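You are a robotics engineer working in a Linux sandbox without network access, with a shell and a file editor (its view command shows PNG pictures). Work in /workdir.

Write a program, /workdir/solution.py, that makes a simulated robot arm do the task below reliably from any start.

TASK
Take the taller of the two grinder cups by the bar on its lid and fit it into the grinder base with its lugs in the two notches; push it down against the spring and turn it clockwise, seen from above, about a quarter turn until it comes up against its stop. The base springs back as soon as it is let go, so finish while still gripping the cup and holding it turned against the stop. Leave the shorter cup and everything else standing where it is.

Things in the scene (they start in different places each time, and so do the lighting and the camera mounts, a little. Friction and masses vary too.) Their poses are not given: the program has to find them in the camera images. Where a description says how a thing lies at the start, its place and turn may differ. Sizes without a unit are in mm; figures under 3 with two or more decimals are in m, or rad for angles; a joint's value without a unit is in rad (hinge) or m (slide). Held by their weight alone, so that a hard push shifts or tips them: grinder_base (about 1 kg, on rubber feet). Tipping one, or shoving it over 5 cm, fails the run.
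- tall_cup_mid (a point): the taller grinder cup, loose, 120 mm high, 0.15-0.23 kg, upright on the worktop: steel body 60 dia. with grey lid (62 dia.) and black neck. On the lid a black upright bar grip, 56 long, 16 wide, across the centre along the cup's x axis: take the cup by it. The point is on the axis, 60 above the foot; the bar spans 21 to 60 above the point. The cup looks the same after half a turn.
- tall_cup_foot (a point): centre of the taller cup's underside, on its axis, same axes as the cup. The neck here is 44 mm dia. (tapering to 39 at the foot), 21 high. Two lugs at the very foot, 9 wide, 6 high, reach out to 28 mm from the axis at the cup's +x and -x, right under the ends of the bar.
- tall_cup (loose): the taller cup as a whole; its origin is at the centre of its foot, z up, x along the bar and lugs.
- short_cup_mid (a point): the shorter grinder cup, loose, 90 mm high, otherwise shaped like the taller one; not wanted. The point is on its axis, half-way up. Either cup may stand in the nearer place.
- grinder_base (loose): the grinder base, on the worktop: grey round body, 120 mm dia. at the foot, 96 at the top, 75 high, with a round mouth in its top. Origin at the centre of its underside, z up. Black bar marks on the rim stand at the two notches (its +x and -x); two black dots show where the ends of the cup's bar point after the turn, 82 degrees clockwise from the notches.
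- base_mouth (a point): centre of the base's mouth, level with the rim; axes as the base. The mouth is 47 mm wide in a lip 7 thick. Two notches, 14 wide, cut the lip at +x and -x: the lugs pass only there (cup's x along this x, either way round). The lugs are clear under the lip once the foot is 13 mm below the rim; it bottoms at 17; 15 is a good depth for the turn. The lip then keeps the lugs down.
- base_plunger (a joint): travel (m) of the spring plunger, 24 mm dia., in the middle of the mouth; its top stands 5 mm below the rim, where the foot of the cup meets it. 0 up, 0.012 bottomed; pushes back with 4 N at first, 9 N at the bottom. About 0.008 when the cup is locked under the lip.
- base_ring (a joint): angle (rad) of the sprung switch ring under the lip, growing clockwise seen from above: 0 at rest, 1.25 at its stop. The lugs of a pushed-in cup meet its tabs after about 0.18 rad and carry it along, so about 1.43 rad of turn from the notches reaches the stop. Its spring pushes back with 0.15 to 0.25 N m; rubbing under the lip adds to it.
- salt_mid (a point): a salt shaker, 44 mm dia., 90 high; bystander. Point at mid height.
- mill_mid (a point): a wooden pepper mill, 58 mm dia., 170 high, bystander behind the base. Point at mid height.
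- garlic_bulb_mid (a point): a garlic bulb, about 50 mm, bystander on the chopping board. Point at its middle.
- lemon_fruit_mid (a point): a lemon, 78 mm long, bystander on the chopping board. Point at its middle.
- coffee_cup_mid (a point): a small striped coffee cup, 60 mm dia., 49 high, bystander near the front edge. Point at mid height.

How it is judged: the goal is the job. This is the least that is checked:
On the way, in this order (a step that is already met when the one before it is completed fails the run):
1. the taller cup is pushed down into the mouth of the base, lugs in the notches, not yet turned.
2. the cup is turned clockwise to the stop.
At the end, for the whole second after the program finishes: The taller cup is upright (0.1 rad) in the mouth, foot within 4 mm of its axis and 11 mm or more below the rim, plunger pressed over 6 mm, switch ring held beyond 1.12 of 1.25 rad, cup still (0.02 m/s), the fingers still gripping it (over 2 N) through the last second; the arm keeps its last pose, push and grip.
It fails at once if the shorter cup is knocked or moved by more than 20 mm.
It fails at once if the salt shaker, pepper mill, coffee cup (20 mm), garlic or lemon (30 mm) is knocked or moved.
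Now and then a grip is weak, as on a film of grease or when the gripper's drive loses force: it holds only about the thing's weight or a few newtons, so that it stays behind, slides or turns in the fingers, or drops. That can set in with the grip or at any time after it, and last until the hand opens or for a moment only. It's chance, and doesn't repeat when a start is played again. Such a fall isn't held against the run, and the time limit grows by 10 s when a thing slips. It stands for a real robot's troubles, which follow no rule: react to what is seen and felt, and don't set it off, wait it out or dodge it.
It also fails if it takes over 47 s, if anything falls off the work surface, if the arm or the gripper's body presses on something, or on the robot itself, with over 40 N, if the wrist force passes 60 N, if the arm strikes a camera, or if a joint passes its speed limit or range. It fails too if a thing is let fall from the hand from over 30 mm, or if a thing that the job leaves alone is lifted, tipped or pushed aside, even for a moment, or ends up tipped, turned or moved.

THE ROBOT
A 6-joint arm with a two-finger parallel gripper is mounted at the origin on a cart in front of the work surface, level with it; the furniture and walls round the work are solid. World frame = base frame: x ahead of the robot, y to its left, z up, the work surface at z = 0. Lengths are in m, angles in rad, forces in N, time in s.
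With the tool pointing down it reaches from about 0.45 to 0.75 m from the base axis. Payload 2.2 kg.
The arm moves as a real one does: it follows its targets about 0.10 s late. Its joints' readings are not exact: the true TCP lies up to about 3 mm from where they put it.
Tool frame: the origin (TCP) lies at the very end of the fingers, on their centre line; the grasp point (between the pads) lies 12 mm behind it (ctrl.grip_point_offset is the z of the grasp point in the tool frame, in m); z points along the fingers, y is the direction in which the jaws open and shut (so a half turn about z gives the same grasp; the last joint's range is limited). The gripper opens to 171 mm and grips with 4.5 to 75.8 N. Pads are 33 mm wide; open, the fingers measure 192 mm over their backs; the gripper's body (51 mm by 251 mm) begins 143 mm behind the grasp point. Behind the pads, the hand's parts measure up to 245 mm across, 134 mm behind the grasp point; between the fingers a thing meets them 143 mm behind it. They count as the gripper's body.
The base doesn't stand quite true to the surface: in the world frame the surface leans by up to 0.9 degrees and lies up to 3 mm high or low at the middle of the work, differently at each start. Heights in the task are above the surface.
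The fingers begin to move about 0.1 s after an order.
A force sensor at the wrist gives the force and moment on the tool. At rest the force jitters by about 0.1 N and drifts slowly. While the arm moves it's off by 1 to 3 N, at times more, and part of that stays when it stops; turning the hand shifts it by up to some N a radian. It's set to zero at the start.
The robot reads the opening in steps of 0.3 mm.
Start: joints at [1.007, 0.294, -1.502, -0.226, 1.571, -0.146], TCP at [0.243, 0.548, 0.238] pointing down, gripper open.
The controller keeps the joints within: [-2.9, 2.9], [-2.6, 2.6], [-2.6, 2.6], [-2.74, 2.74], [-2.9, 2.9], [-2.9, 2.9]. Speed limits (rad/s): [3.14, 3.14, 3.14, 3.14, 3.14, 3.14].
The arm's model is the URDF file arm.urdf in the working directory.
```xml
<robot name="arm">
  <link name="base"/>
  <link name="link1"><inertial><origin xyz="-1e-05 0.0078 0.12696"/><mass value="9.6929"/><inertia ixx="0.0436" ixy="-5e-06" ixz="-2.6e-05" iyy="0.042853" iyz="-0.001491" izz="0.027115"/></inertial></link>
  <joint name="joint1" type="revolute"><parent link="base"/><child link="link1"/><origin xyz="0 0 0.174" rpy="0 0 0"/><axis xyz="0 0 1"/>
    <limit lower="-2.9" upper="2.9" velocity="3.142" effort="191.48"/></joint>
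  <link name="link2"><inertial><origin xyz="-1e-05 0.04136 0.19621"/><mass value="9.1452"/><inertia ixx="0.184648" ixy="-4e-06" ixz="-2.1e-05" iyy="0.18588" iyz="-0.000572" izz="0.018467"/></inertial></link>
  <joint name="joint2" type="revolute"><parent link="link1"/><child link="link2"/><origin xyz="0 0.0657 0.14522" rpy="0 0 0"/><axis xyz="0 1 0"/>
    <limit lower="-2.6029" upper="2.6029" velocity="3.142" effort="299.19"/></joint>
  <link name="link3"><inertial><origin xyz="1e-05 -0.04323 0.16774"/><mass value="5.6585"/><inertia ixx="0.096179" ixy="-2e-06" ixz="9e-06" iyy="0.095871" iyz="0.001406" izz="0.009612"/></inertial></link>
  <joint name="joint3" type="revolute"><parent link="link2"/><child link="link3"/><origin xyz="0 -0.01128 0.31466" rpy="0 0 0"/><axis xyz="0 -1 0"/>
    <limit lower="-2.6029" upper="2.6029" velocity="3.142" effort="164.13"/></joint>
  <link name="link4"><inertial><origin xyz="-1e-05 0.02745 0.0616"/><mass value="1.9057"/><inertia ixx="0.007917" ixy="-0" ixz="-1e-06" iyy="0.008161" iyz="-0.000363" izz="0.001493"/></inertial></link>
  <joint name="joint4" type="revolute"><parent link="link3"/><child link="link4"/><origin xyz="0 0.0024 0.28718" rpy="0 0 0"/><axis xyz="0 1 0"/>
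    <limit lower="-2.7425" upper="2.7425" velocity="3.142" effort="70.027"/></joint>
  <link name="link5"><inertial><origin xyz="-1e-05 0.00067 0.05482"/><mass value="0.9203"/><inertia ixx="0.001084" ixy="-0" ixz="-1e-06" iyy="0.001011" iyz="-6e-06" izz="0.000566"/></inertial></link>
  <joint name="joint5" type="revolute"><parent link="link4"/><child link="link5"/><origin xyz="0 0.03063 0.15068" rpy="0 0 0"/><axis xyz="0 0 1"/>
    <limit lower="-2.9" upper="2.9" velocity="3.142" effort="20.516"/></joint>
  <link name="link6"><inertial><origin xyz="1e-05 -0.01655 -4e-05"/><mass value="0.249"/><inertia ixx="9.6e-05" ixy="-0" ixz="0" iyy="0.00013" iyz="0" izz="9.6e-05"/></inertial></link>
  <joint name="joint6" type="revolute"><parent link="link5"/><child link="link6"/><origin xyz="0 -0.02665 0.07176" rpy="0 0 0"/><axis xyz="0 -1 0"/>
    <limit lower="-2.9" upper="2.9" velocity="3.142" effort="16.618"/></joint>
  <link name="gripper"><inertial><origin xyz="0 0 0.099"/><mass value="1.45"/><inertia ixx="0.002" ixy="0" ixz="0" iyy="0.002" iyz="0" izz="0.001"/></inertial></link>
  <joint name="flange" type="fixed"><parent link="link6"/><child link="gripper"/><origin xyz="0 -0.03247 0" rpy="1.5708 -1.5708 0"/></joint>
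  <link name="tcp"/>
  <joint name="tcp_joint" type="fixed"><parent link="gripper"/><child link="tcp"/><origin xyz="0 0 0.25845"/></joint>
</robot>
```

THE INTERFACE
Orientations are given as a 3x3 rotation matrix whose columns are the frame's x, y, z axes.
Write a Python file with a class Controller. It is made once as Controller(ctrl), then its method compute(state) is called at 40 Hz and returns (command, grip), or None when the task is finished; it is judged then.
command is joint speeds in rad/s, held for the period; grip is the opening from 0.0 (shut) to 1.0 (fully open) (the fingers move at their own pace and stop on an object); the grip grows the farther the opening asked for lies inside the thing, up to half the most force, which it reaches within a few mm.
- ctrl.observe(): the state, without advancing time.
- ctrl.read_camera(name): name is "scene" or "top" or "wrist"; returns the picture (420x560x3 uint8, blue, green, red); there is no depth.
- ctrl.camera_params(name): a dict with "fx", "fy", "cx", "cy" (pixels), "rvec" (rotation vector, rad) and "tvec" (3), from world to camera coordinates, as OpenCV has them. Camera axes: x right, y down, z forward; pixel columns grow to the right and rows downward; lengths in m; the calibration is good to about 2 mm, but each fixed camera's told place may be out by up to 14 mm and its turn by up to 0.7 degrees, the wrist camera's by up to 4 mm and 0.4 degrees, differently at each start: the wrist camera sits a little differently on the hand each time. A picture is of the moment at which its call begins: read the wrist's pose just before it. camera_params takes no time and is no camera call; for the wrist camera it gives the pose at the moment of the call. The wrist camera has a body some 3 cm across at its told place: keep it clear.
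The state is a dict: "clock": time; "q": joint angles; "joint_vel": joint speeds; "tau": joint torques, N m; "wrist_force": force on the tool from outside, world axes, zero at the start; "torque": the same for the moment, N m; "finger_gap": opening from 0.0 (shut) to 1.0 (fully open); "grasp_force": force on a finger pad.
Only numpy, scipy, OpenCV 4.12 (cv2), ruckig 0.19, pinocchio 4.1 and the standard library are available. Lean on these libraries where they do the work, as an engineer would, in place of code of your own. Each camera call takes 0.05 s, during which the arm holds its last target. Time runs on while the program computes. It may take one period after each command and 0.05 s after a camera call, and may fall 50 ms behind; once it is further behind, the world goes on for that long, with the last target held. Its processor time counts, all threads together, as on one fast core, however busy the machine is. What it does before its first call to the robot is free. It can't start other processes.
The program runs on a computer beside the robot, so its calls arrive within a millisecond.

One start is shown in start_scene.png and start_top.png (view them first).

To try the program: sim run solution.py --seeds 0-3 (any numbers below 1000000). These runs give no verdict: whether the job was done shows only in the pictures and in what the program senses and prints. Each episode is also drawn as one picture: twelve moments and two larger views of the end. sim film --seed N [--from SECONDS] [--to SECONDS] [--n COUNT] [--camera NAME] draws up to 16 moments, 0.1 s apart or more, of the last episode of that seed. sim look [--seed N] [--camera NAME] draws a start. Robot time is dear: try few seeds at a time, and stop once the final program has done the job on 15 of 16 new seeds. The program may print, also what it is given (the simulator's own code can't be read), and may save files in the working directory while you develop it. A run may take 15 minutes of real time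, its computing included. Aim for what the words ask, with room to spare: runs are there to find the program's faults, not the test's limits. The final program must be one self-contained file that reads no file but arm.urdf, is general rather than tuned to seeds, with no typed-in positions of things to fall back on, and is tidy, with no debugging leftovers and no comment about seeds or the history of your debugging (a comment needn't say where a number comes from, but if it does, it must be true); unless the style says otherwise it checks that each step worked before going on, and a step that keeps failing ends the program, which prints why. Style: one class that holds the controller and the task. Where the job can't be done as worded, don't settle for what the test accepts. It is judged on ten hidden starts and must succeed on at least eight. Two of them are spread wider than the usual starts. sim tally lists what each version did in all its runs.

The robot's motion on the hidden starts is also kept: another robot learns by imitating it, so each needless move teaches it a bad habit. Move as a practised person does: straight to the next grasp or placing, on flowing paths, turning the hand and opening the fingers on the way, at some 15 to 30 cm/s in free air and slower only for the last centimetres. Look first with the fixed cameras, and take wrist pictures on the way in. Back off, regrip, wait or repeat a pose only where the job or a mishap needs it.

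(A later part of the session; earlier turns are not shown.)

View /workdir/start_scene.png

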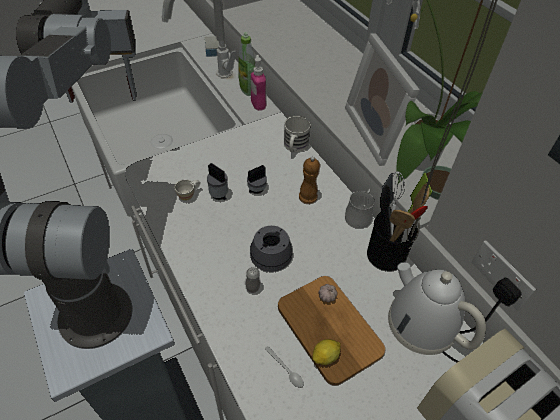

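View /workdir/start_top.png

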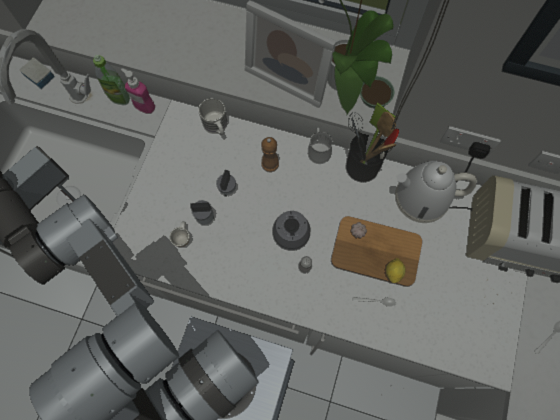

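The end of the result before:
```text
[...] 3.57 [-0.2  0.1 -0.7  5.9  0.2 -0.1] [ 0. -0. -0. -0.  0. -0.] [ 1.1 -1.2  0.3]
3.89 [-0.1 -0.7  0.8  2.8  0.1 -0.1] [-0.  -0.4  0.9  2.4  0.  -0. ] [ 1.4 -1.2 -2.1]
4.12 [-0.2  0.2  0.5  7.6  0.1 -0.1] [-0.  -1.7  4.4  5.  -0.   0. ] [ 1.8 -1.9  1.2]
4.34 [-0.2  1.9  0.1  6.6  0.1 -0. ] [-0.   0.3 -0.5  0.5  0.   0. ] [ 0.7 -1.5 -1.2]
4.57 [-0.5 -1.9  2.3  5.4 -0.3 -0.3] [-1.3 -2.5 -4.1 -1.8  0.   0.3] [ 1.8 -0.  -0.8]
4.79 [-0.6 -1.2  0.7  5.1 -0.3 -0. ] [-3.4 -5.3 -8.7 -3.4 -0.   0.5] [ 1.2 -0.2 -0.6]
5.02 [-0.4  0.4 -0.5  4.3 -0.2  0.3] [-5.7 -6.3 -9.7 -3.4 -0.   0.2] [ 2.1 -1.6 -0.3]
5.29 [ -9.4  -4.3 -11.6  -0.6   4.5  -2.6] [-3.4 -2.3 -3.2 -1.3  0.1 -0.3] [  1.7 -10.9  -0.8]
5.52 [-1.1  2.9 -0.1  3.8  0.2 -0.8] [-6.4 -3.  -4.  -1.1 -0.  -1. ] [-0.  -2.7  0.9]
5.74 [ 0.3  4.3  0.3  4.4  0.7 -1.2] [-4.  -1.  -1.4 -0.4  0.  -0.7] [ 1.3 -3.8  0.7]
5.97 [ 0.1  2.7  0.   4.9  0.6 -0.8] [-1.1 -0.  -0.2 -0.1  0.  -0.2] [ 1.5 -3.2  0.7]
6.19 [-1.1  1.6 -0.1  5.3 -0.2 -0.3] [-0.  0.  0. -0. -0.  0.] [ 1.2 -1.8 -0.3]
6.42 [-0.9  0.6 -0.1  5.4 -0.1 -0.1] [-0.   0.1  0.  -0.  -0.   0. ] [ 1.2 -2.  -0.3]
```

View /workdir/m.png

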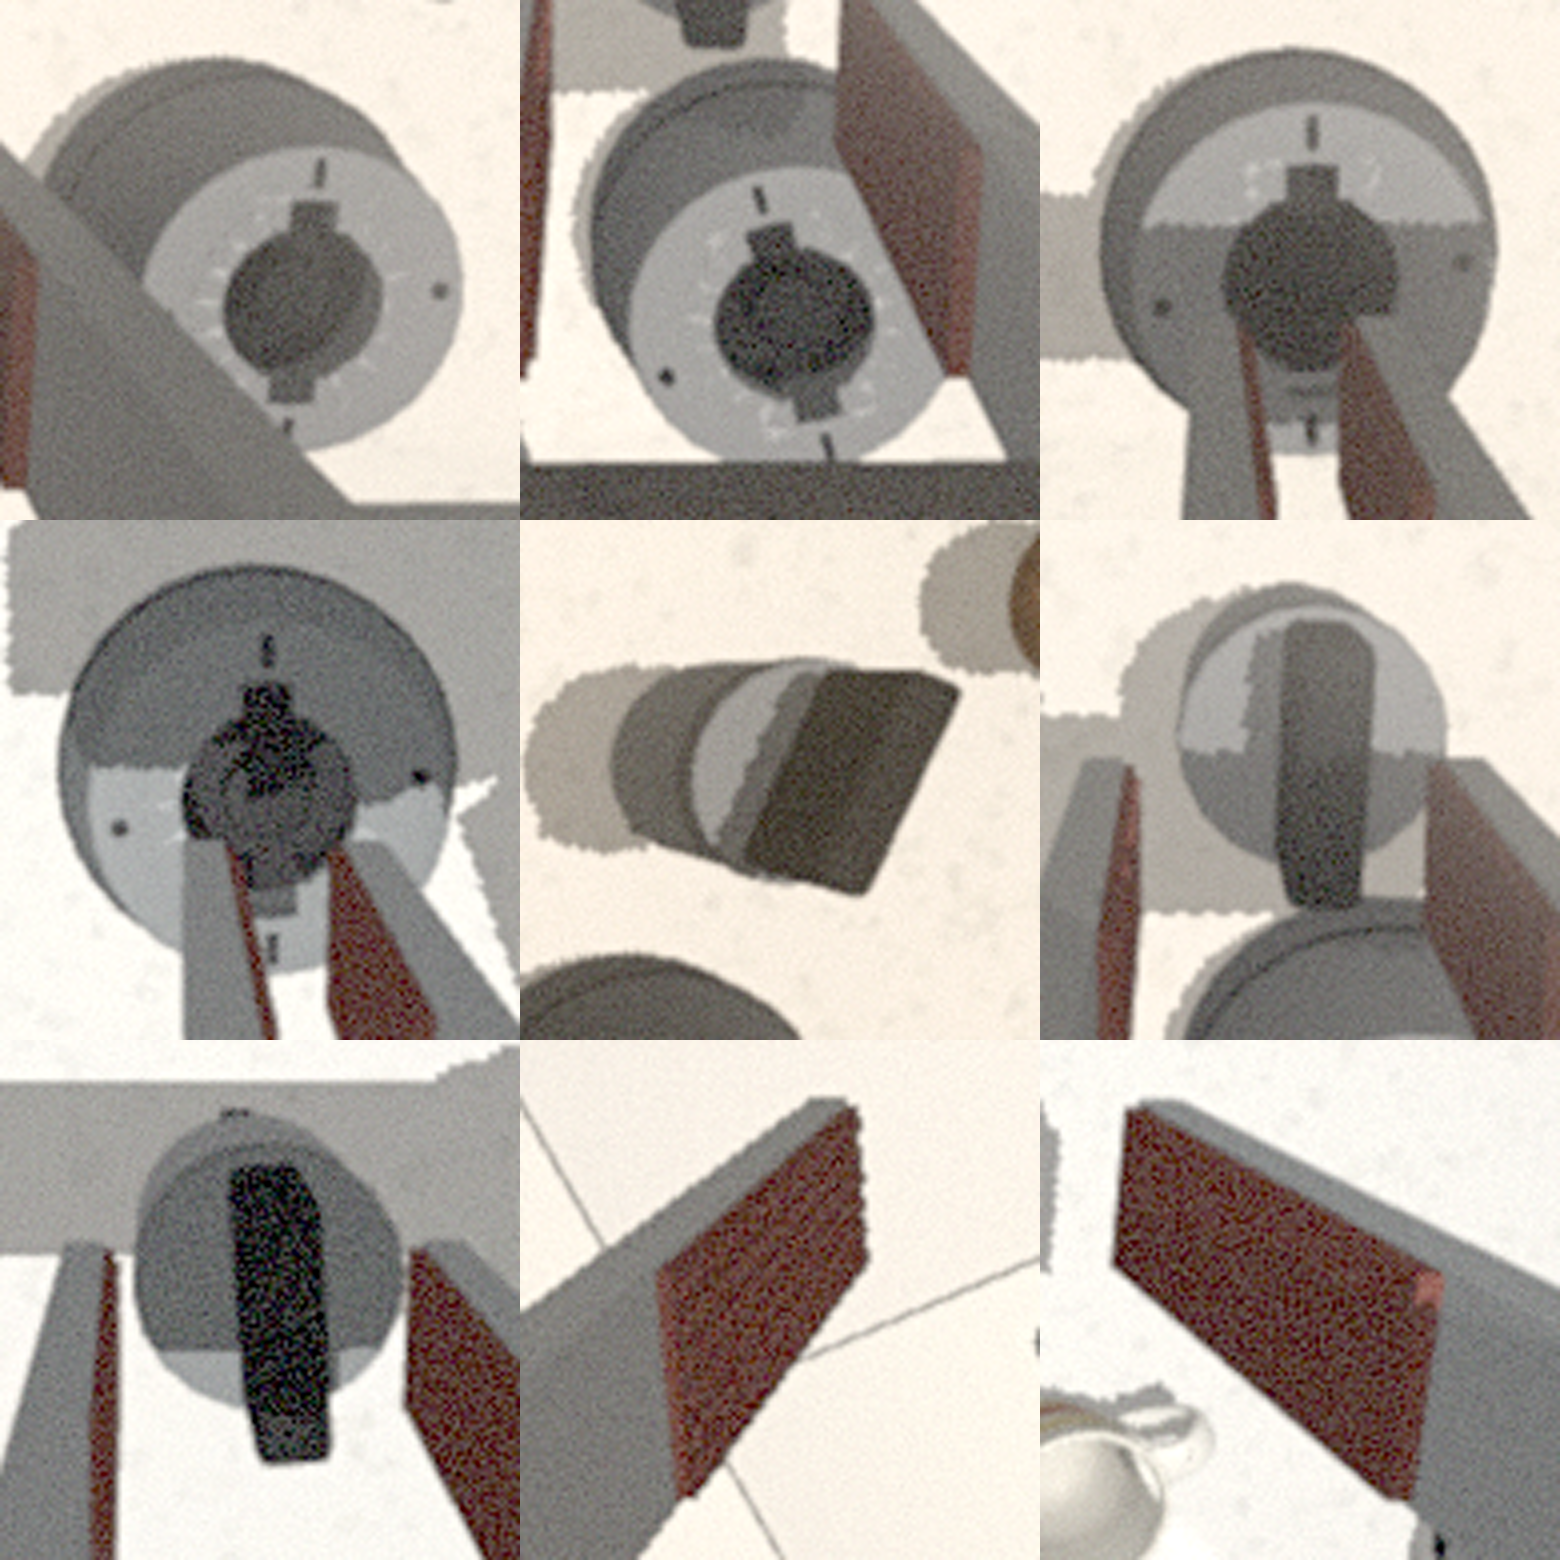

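```bash
cd /workdir; cat > dev/t3.py <<'E'
import sys,pickle,time;sys.path.insert(0,'dev')
from vis import *
import pinocchio as pin
from scipy.optimize import minimize
np.set_printoptions(precision=2,suppress=True,linewidth=150)
m=pin.buildModelFromUrdf('arm.urdf');D=m.createData();f=m.getFrameId('tcp')
v=V();W=[]
for s in range(26):
    d=pickle.load(open(f'data/s{s}.pkl','rb'));w=v._view(*d['wrist'])
    pin.framesForwardKinematics(m,D,d['st']['q']);w['from_world']=w['from_world']@D.oMf[f].homogeneous
    b,g,r=cv2.split(w['picture'].astype(np.float32));c=b+g
    W.append(v._toned(w,cv2.GaussianBlur(c*r.mean()/c.mean()-r,(0,0),1.)))
def shape(g): return [np.array([(sx*x,sy*(.0855+g[4]*1e-3),z) for sx in(-1,1) for x,z in((g[0]*1e-3,g[1]*1e-3),(g[2]*1e-3,g[3]*1e-3))]) for sy in(-1,1)]
def sc(w,g,t):
    P=v._pose(t*1e-3,0);p,n,_=v._outline(w,shape(g),P,1);a=v._project(w,v._apply(P,p)).astype(np.float32)[None]
    return (cv2.remap(w['gx'],a,None,2)[0]@n[:,0]+cv2.remap(w['gy'],a,None,2)[0]@n[:,1])/len(p)
w=W[0];C=np.linalg.inv(w['from_world'])
for uv,y in(((427,222),1),((424,261),1),((504,264),1),((498,319),1),((185,222),-1),((187,261),-1),((137,264),-1),((142,319),-1)):
    r=C[:3,:3]@np.r_[(np.array(uv)-w['centre'])/w['focal'],1];print(1000*(C[:3,3]+r*(y*.0855-C[1,3])/r[1]))
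g=np.array([14,0,16.5,-65,0.])
def nm(fn,x,s): return minimize(fn,x,method='Nelder-Mead',options=dict(initial_simplex=np.vstack([x,x+s*np.eye(len(x))]),xatol=.03,fatol=1e-4)).x
G=[np.array([a,b,c],float) for a in range(-6,7,2) for b in range(-6,7,2) for c in(-4,0,4)]
T=[max(G,key=lambda t:sc(w,g,t)) for w in W]
for it in range(4):
    T=np.array([nm(lambda t:-sc(w,g,t),t,1.) for w,t in zip(W,T)])
    if it==0: g[3]=max(range(-80,-40,1),key=lambda z:sum(sc(w,np.r_[g[:3],z,0],t) for w,t in zip(W,T)))
    x=nm(lambda x:-sum(sc(w,np.r_[x[0],0,x[1],x[2],0],t) for w,t in zip(W,T)),g[[0,2,3]],1.);g[[0,2,3]]=x
    print(g,T.mean(0),T.std(0))
print(np.c_[T,[sc(w,g,t) for w,t in zip(W,T)]].T)
E
OMP_NUM_THREADS=1 python3 dev/t3.py
```

```text
[13.33 85.5  -5.45]
[-15.17  85.5   -6.5 ]
[ 14.68  85.5  -87.73]
[-12.6   85.5  -89.12]
[ 12.06 -85.5    0.36]
[-17.27 -85.5   -0.4 ]
[ 14.38 -85.5  -86.33]
[-13.96 -85.5  -86.34]
[ 15.39   0.    15.41 -72.34   0.  ] [ 1.22 -1.01 -4.15] [1.64 1.6  1.68]
[ 15.39   0.    15.41 -72.34   0.  ] [ 1.23 -1.02 -4.42] [1.65 1.58 1.72]
[ 15.39   0.    15.41 -72.34   0.  ] [ 1.22 -1.02 -4.4 ] [1.65 1.58 1.75]
[ 15.39   0.    15.41 -72.34   0.  ] [ 1.23 -1.02 -4.38] [1.65 1.58 1.77]
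[[-0.44  0.11 -1.05  1.76  2.76  4.45  1.42  1.48  0.68  1.89 -0.38 -1.24  2.7   1.71  0.03  1.77 -0.65  3.77 -0.81  0.86  1.46  3.08  0.79  0.43
   5.1   0.26]
 [ 0.39 -3.4  -0.17 -0.7  -0.59  0.16  0.37 -1.48 -1.95  1.02 -3.18  0.98 -1.28  1.47 -0.13 -4.53 -1.39 -1.24 -0.35 -3.16 -0.55 -0.07  0.25 -0.28
  -3.68 -3.07]
 [-4.39 -2.71 -3.68 -5.38 -0.37 -1.81 -5.81 -5.98 -4.55 -4.78 -2.35 -2.37 -6.11 -6.14 -3.65 -6.15 -5.05 -7.36 -6.01 -3.25 -3.16 -6.18 -2.2  -7.12
  -3.43 -3.83]
 [ 0.44  0.33  0.43  0.45  0.33  0.42  0.43  0.4   0.42  0.29  0.45  0.44  0.44  0.36  0.33  0.31  0.26  0.43  0.42  0.35  0.39  0.43  0.38  0.46
   0.41  0.46]]
```

```bash
cd /workdir; sed -i 's/g=np.array(\[14,0,16.5,-65,0.\])/g=np.array([14,-2,14,-86,0.])/; /if it==0/d; s/np.r_\[x\[0\],0,x\[1\],x\[2\],0\]/np.r_[x[0],-2,x[1],x[2],0]/' dev/t3.py; OMP_NUM_THREADS=1 python3 dev/t3.py | tail -12
```

```text
[ 15.21  -2.    15.15 -86.02   0.  ] [ 1.16 -0.85 -2.29] [1.84 1.56 1.63]
[ 15.36  -2.    15.39 -85.98   0.  ] [ 1.29 -0.98 -2.34] [1.64 1.56 1.63]
[ 15.4   -2.    15.4  -85.95   0.  ] [ 1.26 -0.98 -2.38] [1.64 1.57 1.64]
[ 15.4   -2.    15.4  -85.95   0.  ] [ 1.25 -0.98 -2.39] [1.64 1.57 1.64]
[[-0.42  0.12 -1.03  1.77  2.82  4.44  1.44  1.53  0.71  1.88 -0.34 -1.19  2.75  1.69  0.04  1.83 -0.62  3.75 -0.81  0.81  1.53  3.12  0.81  0.47
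   5.13  0.29]
 [ 0.33 -3.31 -0.05 -0.65 -0.51  0.25  0.45 -1.43 -1.9   1.02 -3.2   0.92 -1.2   1.53  0.05 -4.42 -1.23 -1.27 -0.23 -2.96 -0.5  -0.21  0.13 -0.23
  -3.69 -3.09]
 [-2.32 -2.16 -1.31 -3.15  1.29 -0.36 -4.51 -2.68 -2.73 -2.79  0.42 -0.41 -4.22 -3.53 -2.11 -4.2  -3.71 -4.45 -4.21 -1.76 -3.   -2.91 -0.34 -5.05
  -0.48 -1.52]
 [ 0.58  0.47  0.58  0.59  0.49  0.61  0.59  0.53  0.57  0.44  0.61  0.63  0.61  0.5   0.49  0.46  0.37  0.59  0.56  0.52  0.56  0.59  0.53  0.63
   0.56  0.62]]
```

```bash
cd /workdir; cat > solution.py <<'E'
"""Fit the taller grinder cup into the grinder base and hold it turned against the stop.

Things are found by matching their outlines: roughly with the fixed cameras, then
finely with the wrist camera on the way in. The hand's path is a sum of overlapping
jerk-limited strokes. The push and the turn are ended by feel.
"""
from collections import deque

import cv2
import numpy as np
import pinocchio as pin
import ruckig

DT = 0.025
LAG = 0.115                 # from a command to the arm getting there
JOINT_SPEED = 2.6
JOINT6_RANGE = 2.7
MAX_GAP = 0.171
OPEN_GAP = 0.046
HAND_ROW = 318              # the hand fills the wrist picture below this row
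TOOL_DOWN = np.diag([1.0, -1.0, -1.0, 1.0])

TALL, SHORT = 0.120, 0.090
BAR_WIDTH, BAR_HEIGHT = 0.016, 0.039
LID = TALL - BAR_HEIGHT
RIM = 0.075
BOTTOM_DEPTH, TURN_DEPTH = 0.017, 0.015
STOP_TURN = 1.43
MILL_HEIGHT = 0.170

GRASP_HEIGHT = LID + 0.004  # of the fingertips above the cup's foot
CARRY_HEIGHT = 0.118        # of the cup's foot: over everything near but the mill
MILL_BERTH = 0.090          # between the axes of the carried cup and the mill
FREE_SPEED = 0.28
ATTEMPTS = 4


class Controller:
    """The task is a generator, advanced by one step in each control period."""

    def __init__(self, ctrl):
        cv2.setNumThreads(1)
        self.ctrl = ctrl
        self.model = pin.buildModelFromUrdf("arm.urdf")
        self.data = self.model.createData()
        self.tcp_frame = self.model.getFrameId("tcp")
        self.shapes = self._make_shapes()
        self.state = None
        self.gap_order = MAX_GAP
        self.mount = np.eye(4)      # correction of the wrist camera's told pose on the hand
        self.held = None            # pose of the cup in the hand
        self.touching = False
        self.task = self._run()

    def compute(self, state):
        self.state = state
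        try:
            return next(self.task), self.gap_order / MAX_GAP
        except StopIteration:
            return None
        except RuntimeError as reason:
            print(f"Giving up: {reason}")
            return None

    # ---------------------------------------------------------------- task

    def _run(self):
        self._start_path()
        yield from self._tick()
        self._survey()
        self._calibrate_wrist_camera()
        yield from self._reach()
        yield from self._grasp()
        yield from self._carry()
        yield from self._push_in()
        yield from self._turn()

    def _grasp_yaw(self):
        """Of the two ways to take the bar, the one with the least turning in all."""
        here = self.goal[3]
        options = self._yaw(self.cup, here) + np.pi * np.arange(-1, 2)
        options = [yaw for yaw in options if abs(self._joint6(self.cup, yaw)) < JOINT6_RANGE]
        return min(options, key=lambda yaw: 0.5 * abs(yaw - here) + abs(self._entry_yaw(yaw) - yaw))

    def _entry_yaw(self, near):
        """The nearest heading of the notches that leaves the wrist room for the turn."""
        options = self._yaw(self.base, near) + np.pi * np.arange(-1, 2)
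        options = [yaw for yaw in options
                   if -JOINT6_RANGE < self._joint6(self.base, yaw) < JOINT6_RANGE - STOP_TURN]
        return min(options, key=lambda yaw: abs(yaw - near))

    @staticmethod
    def _joint6(pose, yaw):
        """Rough angle of the last joint with the hand over a pose."""
        return np.arctan2(pose[1, 3], pose[0, 3]) - np.arcsin(0.087 / np.hypot(*pose[:2, 3])) - yaw

    def _reach(self):
        """Swing over the cup and come down round its bar, aiming by wrist pictures."""
        self.gap_order = OPEN_GAP
        yaw = self._grasp_yaw()

        def over_cup(height):
            return np.r_[self.cup[:3, 3] + (0, 0, height), self._yaw(self.cup, yaw)]

        hover = TALL + 0.022
        arrival = self._stroke(np.r_[self.cup[:2, 3], self.goal[2], yaw])
        lowered = self._stroke(over_cup(hover), speed=0.18, start=arrival - 0.45)
        views = []
        for moment, span in ((arrival - 0.30, 0.036), (lowered - 0.22, 0.008)):
            yield from self._until(moment)
            views.append((yield from self._wrist_picture()))
            found = self._locate(views, "tall", self.cup, span)
            if found is None:
                raise RuntimeError("the wrist camera does not find the taller cup")
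            self.cup = found
            aimed = self._stroke(over_cup(hover), duration=0.3)
        yield from self._until(self._stroke(over_cup(GRASP_HEIGHT), speed=0.12, start=aimed - 0.3) + 0.05)

    def _grasp(self):
        self.gap_order = 0.0
        for _ in range(40):
            yield from self._tick()
            if self.state["grasp_force"] > 20:
                break
        yield from self._until(self.time + 0.05)
        x, _, z = (np.linalg.inv(self._hand()) @ self.cup)[:3, 3]
        self.held = self._pose((x, 0, z), 0)

    def _over_mouth(self, height, near):
        """Hand place that puts the cup's foot at a height over the mouth, lugs over the notches."""
        yaw = self._yaw(self.base, near)
        foot = self._apply(self.base, np.array([0, 0, RIM])) + (0, 0, height)
        return np.r_[foot - self._apply(self._pose((0, 0, 0), yaw), self.held[:3, 3]), yaw]

    def _carry(self):
        yaw = self._entry_yaw(self.goal[3])
        lifted = self._stroke(self.goal + (0, 0, CARRY_HEIGHT, 0))
        target = self._over_mouth(0, yaw)
        target[2] = self.goal[2]
        arrival = self._stroke(target, start=lifted - 0.3)
        yield from self._until(arrival - 0.45)
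        views = [(yield from self._wrist_picture())]
        self._see_held_cup(views[-1])
        self.base = self._locate(views, "base", self.base, 0.03)
        arrival = self._stroke(self._over_mouth(0.014, yaw), duration=0.55)
        yield from self._until(arrival - 0.03)
        views.append((yield from self._wrist_picture()))
        self._see_held_cup(views[-1])
        self.base = self._locate(views, "base", self.base, 0.006)
        self._stroke(self._over_mouth(0.014, yaw), duration=0.2)
        yield from self._until(self._stroke(self._over_mouth(0.004, yaw), duration=0.35) - 0.15)

    def _push_in(self):
        self.touching = True
        self.rest = np.mean(self.wrenches, axis=0)
        end = self._stroke(self.goal - (0, 0, 0.028, 0), speed=0.012)
        while self.time < end and self._felt()[2] < 12.5:
            yield from self._tick()
        self._halt()
        yield from self._until(self.time + 0.4)
        self._see_held_cup((yield from self._wrist_picture()))
        goal = self.goal.copy()
        goal[2] = self._hand()[2, 3] + BOTTOM_DEPTH - TURN_DEPTH
        yield from self._until(self._stroke(goal, duration=0.2) + 0.3)

    def _turn(self):
        yield from self._until(self._stroke(self.goal - (0, 0, 0, 1.33), spin=1.2) - 0.1)
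        end = self._stroke(self.goal - (0, 0, 0, 0.2), spin=0.12)
        while self.time < end and self._felt()[5] < 0.7:
            yield from self._tick()
        self._halt()
        yield from self._until(self.time + 0.6)

    # -------------------------------------------------------------- motion

    def _start_path(self):
        hand = self._hand()
        self.time = 0.0                                 # along the path
        self.origin = np.r_[hand[:3, 3], np.arctan2(hand[1, 0], hand[0, 0])]
        self.goal = self.origin.copy()                  # x, y, z, yaw after all strokes
        self.strokes = []
        self.wanted = self.state["q"].copy()
        self.ordered = self.state["q"].copy()
        self.orders = deque([(self.state["clock"], *self.ordered)], maxlen=24)
        self.sag = np.zeros(6)
        self.wrenches = deque(maxlen=8)

    def _stroke(self, goal, speed=FREE_SPEED, spin=1.5, duration=None, start=0.0):
        """Add a straight move from the last goal to a new one; returns the time it ends."""
        step = goal - self.goal
        length, angle = np.linalg.norm(step[:3]) + 1e-4, abs(step[3]) + 1e-3
        request = ruckig.InputParameter(1)
        request.target_position = [1.0]
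        request.max_velocity = [min(speed / length, spin / angle)]
        request.max_acceleration = [min(1.0 / length, 5.0 / angle)]
        jerk = min(7.0 / length, 35.0 / angle)
        request.max_jerk = [min(jerk, 32 / duration ** 3) if duration else jerk]
        progress = ruckig.Trajectory(1)
        ruckig.Ruckig(1).calculate(request, progress)
        start = max(start, self.time)
        self.strokes.append((start, progress, step))
        self.goal = np.array(goal)
        return start + progress.duration

    def _place(self, time):
        return self.origin + sum(step * progress.at_time(np.clip(time - start, 0, progress.duration))[0][0]
                                 for start, progress, step in self.strokes)

    def _halt(self):
        self.origin = self._place(self.time)
        self.goal = self.origin.copy()
        self.strokes = []

    def _until(self, time):
        while self.time < time:
            yield from self._tick()

    def _tick(self, periods=1):
        """Advance along the path and yield the joint speeds for one control period."""
        state = self.state
        self.wrenches.append(np.r_[state["wrist_force"], state["torque"]])
        self.orders.append((state["clock"], *self.ordered))
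        if not self.touching:
            clocks, *joints = np.transpose(self.orders)
            due = np.array([np.interp(state["clock"] + DT - LAG, clocks, joint) for joint in joints])
            gain = 0.15 if np.abs(state["joint_vel"]).max() < 0.1 else 0.03
            self.sag += gain * (due - state["q"] - self.sag)
        self.time += periods * DT
        place = self._place(self.time)
        self.wanted = self._solve_joints(self._pose(place[:3], place[3]))
        speeds = (self.wanted + self.sag - self.ordered) / DT
        speeds /= max(1.0, np.abs(speeds).max() / JOINT_SPEED)
        self.ordered = self.ordered + speeds * DT
        self.orders.append((state["clock"] + DT, *self.ordered))
        yield speeds

    def _solve_joints(self, hand):
        goal, q = pin.SE3(hand @ TOOL_DOWN), self.wanted.copy()
        for _ in range(3):
            jacobian = pin.computeFrameJacobian(self.model, self.data, q, self.tcp_frame)
            pin.framesForwardKinematics(self.model, self.data, q)
            error = pin.log6(self.data.oMf[self.tcp_frame].actInv(goal)).vector
            q += jacobian.T @ np.linalg.solve(jacobian @ jacobian.T + 1e-4 * np.eye(6), error)
        return q

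    def _hand(self):
        """Measured pose of the hand: at the TCP, x along the pads, z up the fingers."""
        pin.framesForwardKinematics(self.model, self.data, self.state["q"])
        return self.data.oMf[self.tcp_frame].homogeneous @ TOOL_DOWN

    def _gap(self):
        return self.state["finger_gap"] * MAX_GAP

    def _felt(self):
        """Force and moment on the tool, less what they were just before contact."""
        return np.r_[self.state["wrist_force"], self.state["torque"]] - self.rest

    # -------------------------------------------------------------- seeing

    def _survey(self):
        """Find the base, both cups and the mill with the fixed cameras."""
        top, scene = views = [self._view(name) for name in ("top", "scene")]
        yaws = np.arange(12) * np.pi / 12

        tiles = [(x, y, 0) for x in (0.40, 0.56, 0.72) for y in (-0.24, -0.08, 0.08, 0.24)]
        _, in_top = self._best(self._search([top], "base", tile, 0.084, 0.004, [0]) for tile in tiles)
        _, in_scene = self._search([scene], "base", in_top[:3, 3], 0.06, 0.003, [0])
        middle = (in_top[:3, 3] + in_scene[:3, 3]) / 2
        for view, rough in ((top, in_top), (scene, in_scene)):      # make them agree on the base
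            _, seen = self._search([view], "base", rough[:3, 3], 0.005, 0.001, yaws)
            view["from_world"] = view["from_world"] @ self._pose(seen[:3, 3] - middle, 0)
        score, self.base = self._search(views, "base", middle, 0.001, 0.001, np.arange(24) * np.pi / 24)
        if score < 0.35:
            raise RuntimeError("the grinder base is not to be seen")

        spots = [spot for spot in self._dark_spots(top, 3, 12) if np.linalg.norm(spot - middle) > 0.06]
        rough = [self._search([top], "short", spot, 0.021, 0.003, yaws[::2]) for spot in spots]
        rough = sorted(rough, key=lambda match: match[0])[-4:]
        talls, shorts = ([self._search(views, name, pose[:3, 3], 0.018, 0.002, yaws) for _, pose in rough]
                         for name in ("tall", "short"))
        score, cups = self._best(((a + b) / 2, (tall, short)) for a, tall in talls for b, short in shorts
                                 if np.linalg.norm(tall[:3, 3] - short[:3, 3]) > 0.055)
        if score < 0.35:
            raise RuntimeError("the two grinder cups are not to be seen")
        self.cup, self.short_cup = cups

        wood = [self._toned(view, view["picture"][..., 0] - view["picture"][..., 2]) for view in views]
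        _, self.mill = self._best(self._search(wood, "mill", spot, 0.036, 0.004, [0])
                                  for spot in self._dark_spots(wood[0], 5, 6))

    def _calibrate_wrist_camera(self):
        """Find how the camera really sits on the hand from where it sees the red pads."""
        view = self._in_hand(self._view("wrist"))
        red, rest = view["picture"][..., 2], view["picture"][..., :2].sum(axis=2)
        view = self._toned(view, cv2.GaussianBlur(rest * red.mean() / rest.mean() - red, (0, 0), 0.9))
        view["covers"] = []
        self.shapes["pads"] = [(self._box((-0.0154, 0.0154), [side * self._gap() / 2], (0.0044, 0.0883)), 1)
                               for side in (-1, 1)]
        score, mount = self._search([view], "pads", (0, 0, 0), 0.007, 0.001, [0])
        if score > 0.15:
            self.mount = self._refine([view], "pads", mount, np.eye(4), [0.003] * 3 + [0.002] * 3)

    def _wrist_picture(self):
        """Take a picture in passing; double steps round it make up for the arm's pause."""
        yield from self._tick(2)
        view = self._view("wrist")
        yield from self._tick(2)
        return view

    def _locate(self, views, name, guess, span):
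        """Pose of a standing thing near a guess, from the wrist pictures so far, or None."""
        yaws = self._yaw(guess) + np.linspace(-1, 1, 5) * (0.26 if span > 0.01 else 0.06)
        score, pose = self._search(views[-1:], name, guess[:3, 3], span, 0.002 if span > 0.01 else 0.001, yaws)
        if score < 0.25:
            return None
        return self._refine(views, name, pose, pose, [0.01, 0.01, 0.005, 0.004, 0.004, 0.2])

    def _see_held_cup(self, view):
        view = self._in_hand(view)
        view["covers"] = view["covers"][:2]
        self.held = self._refine([view], "tall", self.held, self.held, [0.002, 0.001, 0.001, 0.002, 0.005, 0.002])

    def _view(self, name):
        """A picture with its camera, its edges and the parts of it that the hand covers."""
        self.state = self.ctrl.observe()
        told = self.ctrl.camera_params(name)
        picture = self.ctrl.read_camera(name).astype(np.float32)
        from_world = np.eye(4)
        from_world[:3, :3] = cv2.Rodrigues(np.asarray(told["rvec"]))[0]
        from_world[:3, 3] = told["tvec"]
        view = dict(picture=picture, from_world=from_world, covers=[], rows=len(picture),
                    focal=np.array([told["fx"], told["fy"]]), centre=np.array([told["cx"], told["cy"]]))
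        if name == "wrist":
            hand = self._hand()
            view.update(hand=hand, rows=HAND_ROW, from_world=from_world @ hand @ self.mount @ np.linalg.inv(hand))
            inner = self._gap() / 2
            parts = [np.vstack([self._box((-0.017, 0.017), (side * inner, side * (inner + thick)), [z])
                                for thick, z in ((0.013, 0.0), (0.021, 0.14))]) for side in (-1, 1)]
            if self.held is not None:
                parts += [self._apply(self.held, solid) for solid, _ in self.shapes["tall"]]
            view["covers"] = [self._hull(self._project(view, self._apply(hand, part)))[1:] for part in parts]
        return self._toned(view, cv2.cvtColor(picture, cv2.COLOR_BGR2GRAY))

    @staticmethod
    def _in_hand(view):
        """The same wrist view with the hand's frame as its world."""
        return dict(view, from_world=view["from_world"] @ view["hand"])

    @staticmethod
    def _toned(view, tone):
        """The view with the edges of a one-channel image; strong edges count little more than weak."""
        tone = cv2.GaussianBlur(tone, (0, 0), 0.7)
        gx, gy = cv2.Sobel(tone, -1, 1, 0, scale=1 / 8), cv2.Sobel(tone, -1, 0, 1, scale=1 / 8)
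        size = cv2.magnitude(gx, gy) + 3
        return dict(view, tone=tone, edges=cv2.merge([gx / size, gy / size]))

    def _dark_spots(self, view, size, count):
        """Places on the worktop, within reach, under the darkest blobs of a size in pixels."""
        level = np.log(view["tone"] - view["tone"].min() + 15)
        depth = cv2.GaussianBlur(level, (0, 0), 2 * size) - cv2.GaussianBlur(level, (0, 0), size)
        rows, columns = np.nonzero((depth == cv2.dilate(depth, np.ones((11, 11)))) & (depth > 0.02))
        pixels = np.c_[columns, rows][np.argsort(-depth[rows, columns])]
        camera = np.linalg.inv(view["from_world"])
        rays = np.c_[(pixels - view["centre"]) / view["focal"], np.ones(len(pixels))] @ camera[:3, :3].T
        spots = (camera[:3, 3] + rays * (LID - camera[2, 3]) / rays[:, 2:]) * (1, 1, 0)
        distance = np.linalg.norm(spots, axis=1)
        return spots[(distance > 0.34) & (distance < 0.86) & (spots[:, 0] > 0.6 * abs(spots[:, 1]))][:count]

    def _search(self, views, name, middle, span, step, yaws):
        """Best (score, pose) of an upright shape on a level grid round a place."""
        line = np.arange(-span, span + step / 2, step)
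        offsets = np.stack(np.meshgrid(line, line, [0]), axis=-1).reshape(-1, 3)
        scores = np.array([sum(self._match(view, name, self._pose(middle, yaw), offsets) for view in views)
                           for yaw in yaws]) / len(views)
        i, j = np.unravel_index(scores.argmax(), scores.shape)
        return scores[i, j], self._pose(middle + offsets[j], yaws[i])

    def _match(self, view, name, pose, offsets):
        """How well (up to 1) the picture's edges follow a shape's outline, for each offset."""
        points, normals = self._outline(view, [part for part in self.shapes[name] if part[1] > 0], pose, 2.5)
        if len(points) < 12:
            return np.zeros(len(offsets))
        points = self._apply(pose, points)
        middle = points.mean(axis=0)
        shifts = self._project(view, middle + offsets) - self._project(view, middle)
        pixels = self._project(view, points).astype(np.float32) + shifts[:, None].astype(np.float32)
        edges = cv2.remap(view["edges"], pixels, None, cv2.INTER_LINEAR)
        return edges.reshape(len(offsets), -1) @ normals.ravel().astype(np.float32) / len(points)

    def _refine(self, views, name, pose, prior, spread):
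        """Pull a shape's outline on to the nearest edges, by robust least squares with a prior."""
        stiffness = np.diag(1 / np.square(spread))
        outlines = [self._outline(view, self.shapes[name], pose, 2.0) for view in views]
        for reach in (3.0, 2.0, 2.0):
            terms = [self._edge_terms(view, pose, *outline, reach) for view, outline in zip(views, outlines)]
            jacobian, miss, weight = map(np.concatenate, zip(*terms))
            strayed = pin.log6(np.linalg.inv(prior) @ pose).vector
            twist = np.zeros(6)
            for scale in (reach / 2, 0.7, 0.5, 0.5):
                weighted = jacobian.T * weight / (1 + ((miss - jacobian @ twist) / scale) ** 2)
                twist = np.linalg.solve(weighted @ jacobian + stiffness, weighted @ miss - stiffness @ strayed)
            pose = pose @ pin.exp6(twist).homogeneous
        return pose

    def _edge_terms(self, view, pose, points, normals, reach):
        """For each outline point: its Jacobian, the pixels to the edge along its normal, a weight."""
        if not len(points):
            return np.zeros((0, 6)), np.zeros(0), np.zeros(0)
        pixels = self._project(view, self._apply(pose, points))
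        nudged = [self._project(view, self._apply(pose @ pin.exp6(twist).homogeneous, points))
                  for twist in 1e-5 * np.eye(6)]
        jacobian = ((nudged - pixels) * normals).sum(axis=2).T / 1e-5
        along = np.arange(-reach - 1, reach + 1.25, 0.5)
        samples = (pixels[:, None] + along[:, None] * normals[:, None]).astype(np.float32)
        profile = cv2.remap(view["tone"], samples, None, cv2.INTER_CUBIC)
        slope = profile[:, 2:] - profile[:, :-2]
        before, here, after = slope[:, :-2], slope[:, 1:-1], slope[:, 2:]
        strength = np.where((here >= before) & (here > after) & (here > 0), here ** 2 / (here ** 2 + 16), 0)
        peak = np.arange(len(points)), (strength * np.exp(-0.5 * (along[2:-2] / reach) ** 2)).argmax(axis=1)
        bend = np.maximum((2 * here - before - after)[peak], 1e-6)
        miss = along[2:-2][peak[1]] + np.clip(0.25 * (after - before)[peak] / bend, -0.25, 0.25)
        return jacobian, miss, 2 * strength[peak]

    def _outline(self, view, shape, pose, spacing):
        """Visible outline points of a shape, with image normals from dark to light."""
        covers = [(outward, limit + 3) for outward, limit in view["covers"]]
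        points, normals = [], []
        for solid, darkness in shape:
            corners = self._project(view, self._apply(pose, solid))
            loop, outward, limit = self._hull(corners)
            arc = np.r_[0, np.cumsum(np.linalg.norm(np.diff(corners[loop], axis=0), axis=1))]
            stations = np.arange(spacing / 2, arc[-1], spacing)
            side = np.searchsorted(arc, stations) - 1
            share = ((stations - arc[side]) / np.diff(arc)[side])[:, None]
            on_solid = solid[loop[side]] * (1 - share) + solid[loop[side + 1]] * share
            pixels = self._project(view, self._apply(pose, on_solid))
            seen = ((pixels > 4) & (pixels < (view["picture"].shape[1] - 5, view["rows"]))).all(axis=1)
            for cover_outward, cover_limit in covers:
                seen &= (pixels @ cover_outward.T > cover_limit).any(axis=1)
            if darkness > 0:
                covers.append((outward, limit + 1))
            points.append(on_solid[seen])
            normals.append(darkness * outward[side][seen])
        return np.vstack(points), np.vstack(normals)

    @staticmethod
    def _hull(pixels):
        """Convex hull as a closed loop of indices, and its sides' outward normals and offsets."""
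        loop = cv2.convexHull(pixels.astype(np.float32), returnPoints=False).ravel()
        loop = np.append(loop, loop[0])
        sides = np.diff(pixels[loop], axis=0)
        outward = sides[:, ::-1] * (1, -1) / (np.linalg.norm(sides, axis=1, keepdims=True) + 1e-9)
        return loop, outward, (outward * pixels[loop[:-1]]).sum(axis=1)

    @staticmethod
    def _best(matches):
        return max(matches, key=lambda match: match[0], default=(0.0, None))

    # ------------------------------------------------------------ geometry

    def _make_shapes(self):
        """Things as convex parts, top first: darker (1) or lighter (-1) than what is round them."""
        def cup(height):
            lid = height - BAR_HEIGHT
            return [(self._box((-0.028, 0.028), (-BAR_WIDTH / 2, BAR_WIDTH / 2), (lid, height)), 1),
                    (self._round([(0.031, lid), (0.031, lid - 0.008), (0.030, 0.021)]), 1),
                    (self._round([(0.022, 0.021), (0.0195, 0.0)]), 1)]

        dot = 0.041 * np.array([np.cos(STOP_TURN), -np.sin(STOP_TURN), 0])
        base = [(self._round([(0.0235, RIM)]), 1), (self._box((-0.031, 0.031), (-0.007, 0.007), [RIM]), 1)]
        for side in (-1, 1):
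            base.append((self._box((side * 0.036, side * 0.045), (-0.0014, 0.0014), [RIM]), 1))
            base.append((self._round([(0.0022, RIM)]) + side * dot, 1))
        base.append((self._round([(0.048, RIM)]), -1))
        base.append((self._round([(0.048, RIM), (0.060, 0.014), (0.060, 0.002)]), 1))
        mill = [(self._round([(0.012, 0.160), (0.024, 0.140), (0.024, 0.125)]), 1),
                (self._round([(0.018, 0.090), (0.029, 0.015), (0.029, 0.0)]), 1)]
        return dict(tall=cup(TALL), short=cup(SHORT), base=base, mill=mill)

    @staticmethod
    def _round(rings):
        angles = np.linspace(0, 2 * np.pi, 48, endpoint=False)
        return np.array([(r * np.cos(a), r * np.sin(a), z) for r, z in rings for a in angles])

    @staticmethod
    def _box(xs, ys, zs):
        return np.array([(x, y, z) for x in xs for y in ys for z in zs])

    @staticmethod
    def _pose(position, yaw):
        return pin.SE3(pin.rpy.rpyToMatrix(0.0, 0.0, float(yaw)), np.array(position, dtype=float)).homogeneous

    @staticmethod
    def _yaw(pose, near=0.0):
        """Heading of a pose's x axis, either way round, nearest to a given one."""
        return near + (np.arctan2(pose[1, 0], pose[0, 0]) - near + np.pi / 2) % np.pi - np.pi / 2

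    @staticmethod
    def _apply(pose, points):
        return points @ pose[:3, :3].T + pose[:3, 3]

    def _project(self, view, points):
        seen = self._apply(view["from_world"], points)
        return seen[..., :2] / seen[..., 2:] * view["focal"] + view["centre"]
E
cat > dev/tail.py <<'E'

import pickle,time as _t
np.set_printoptions(precision=1,suppress=True,linewidth=170)
_B=Controller
def _f(P): return '%s %s'%(P[:3,3]*1000,np.degrees(pin.rpy.matrixToRpy(P[:3,:3])))
class Controller(_B):
    def __init__(s,c): s.L=[];s.F=[];s.V=[];s.ph=None;_B.__init__(s,c)
    def _view(s,n):
        v=_B._view(s,n);v['id']=len(s.V);s.V.append((n,s.state['clock'],v));return v
    def _search(s,v,n,*a,**k):
        r=_B._search(s,v,n,*a,**k);s.sc=r[0];return r
    def _refine(s,vs,n,pose,prior,sp):
        r=_B._refine(s,vs,n,pose,prior,sp);print('%.2f %s sc %.2f from %s to %s'%(s.state['clock'],n,s.sc,_f(pose),_f(r)))
        s.F.append((n,[{k:x for k,x in v.items() if k not in('picture','tone','edges')} for v in vs],pose,prior,sp,r));return r
    def compute(s,st):
        o=None
        try: o=_B.compute(s,st);return o
        finally:
            g=s.task;names=[]
            while g is not None and getattr(g,'gi_frame',None) is not None: names.append(g.gi_code.co_name);g=g.gi_yieldfrom
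            ph='/'.join(n for n in names[1:] if n not in('_tick','_until','_wrist_picture'))
            if ph!=s.ph: s.ph=ph;print('%.2f -> %s'%(st['clock'],ph))
            s.L.append((st,ph,s._place(s.time),s._hand()))
            if o is None:
                V=[(n,t,{k:(x.astype(np.uint8) if k=='picture' else x) for k,x in v.items() if k not in('tone','edges')}) for n,t,v in s.V]
                end=[s.ctrl.read_camera(n) for n in('wrist','scene')]
                f='/workdir/data/r_%d.pkl'%_t.time_ns();pickle.dump(dict(L=s.L,F=s.F,V=V,end=end,shapes=s.shapes),open(f,'wb'));print(f)
E
cat > dev/go.sh <<'E'
cd /workdir; cat solution.py dev/tail.py $2 > dev/dbg.py; sim run dev/dbg.py --seeds $1 > dev/out.txt
awk '/^seed/{s=$2;sub(":","",s)} /pkl/{print "mv "$1" data/r"s".pkl"}' dev/out.txt | sh; grep -v 'pkl\|printed' dev/out.txt
E
cat > dev/log.py <<'E'
import sys,pickle,numpy as np
np.set_printoptions(precision=1,suppress=True,linewidth=170,floatmode='fixed')
d=pickle.load(open(f'data/r{sys.argv[1]}.pkl','rb'));a,b,k=map(float,sys.argv[2:5])
for st,ph,p,H in [l for l in d['L'] if a<=l[0]['clock']<=b][::int(k)]:
    print('%.2f %s'%(st['clock'],ph[-8:]),p[:3]*1000,'%.3f'%p[3],(H[:3,3]-p[:3])*1000,'%.3f'%np.arctan2(H[1,0],H[0,0]),'F',st['wrist_force'],'M %.2f %.2f %.3f'%tuple(st['torque']),'g %.1f %.1f'%(st['finger_gap']*171,st['grasp_force']))
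E
cat > dev/ov.py <<'E'
import sys,pickle;sys.path.insert(0,'.')
from solution import *
c=Controller(None);T=[]
for s in sys.argv[1:]:
    d=pickle.load(open(f'data/r{s}.pkl','rb'));c.shapes=d['shapes']
    for n,vs,pose,prior,sp,r in d['F']:
        if n=='pads':continue
        v=dict(vs[-1]);v['picture']=im=d['V'][v['id']][2]['picture']
        u=c._project(v,c._apply(r,c._outline(v,c.shapes[n],r,2)[0]));m=((u.min(0)+u.max(0))/2).astype(int);w=160
        x,y=np.clip(m-w//2,0,(560-w,420-w));k=im[y:y+w,x:x+w].astype(float);k=np.clip((k-k.min())/(np.percentile(k,97)-k.min()),0,1)**.6*255
        k=cv2.resize(k.astype(np.uint8),None,fx=3,fy=3,interpolation=cv2.INTER_CUBIC)
        for p in ((u-(x,y))*3+1).round().astype(int): cv2.circle(k,tuple(map(int,p)),1,(0,255,0),-1)
        cv2.putText(k,f'{s} {n}',(5,20),0,.6,(255,0,0),2);T.append(k)
while len(T)%4:T.append(T[0]*0)
cv2.imwrite('m.png',np.vstack([np.hstack(T[i:i+4]) for i in range(0,len(T),4)]))
E
bash dev/go.sh 0; python3 dev/log.py 0 2.8 20 3; python3 dev/ov.py 0
```

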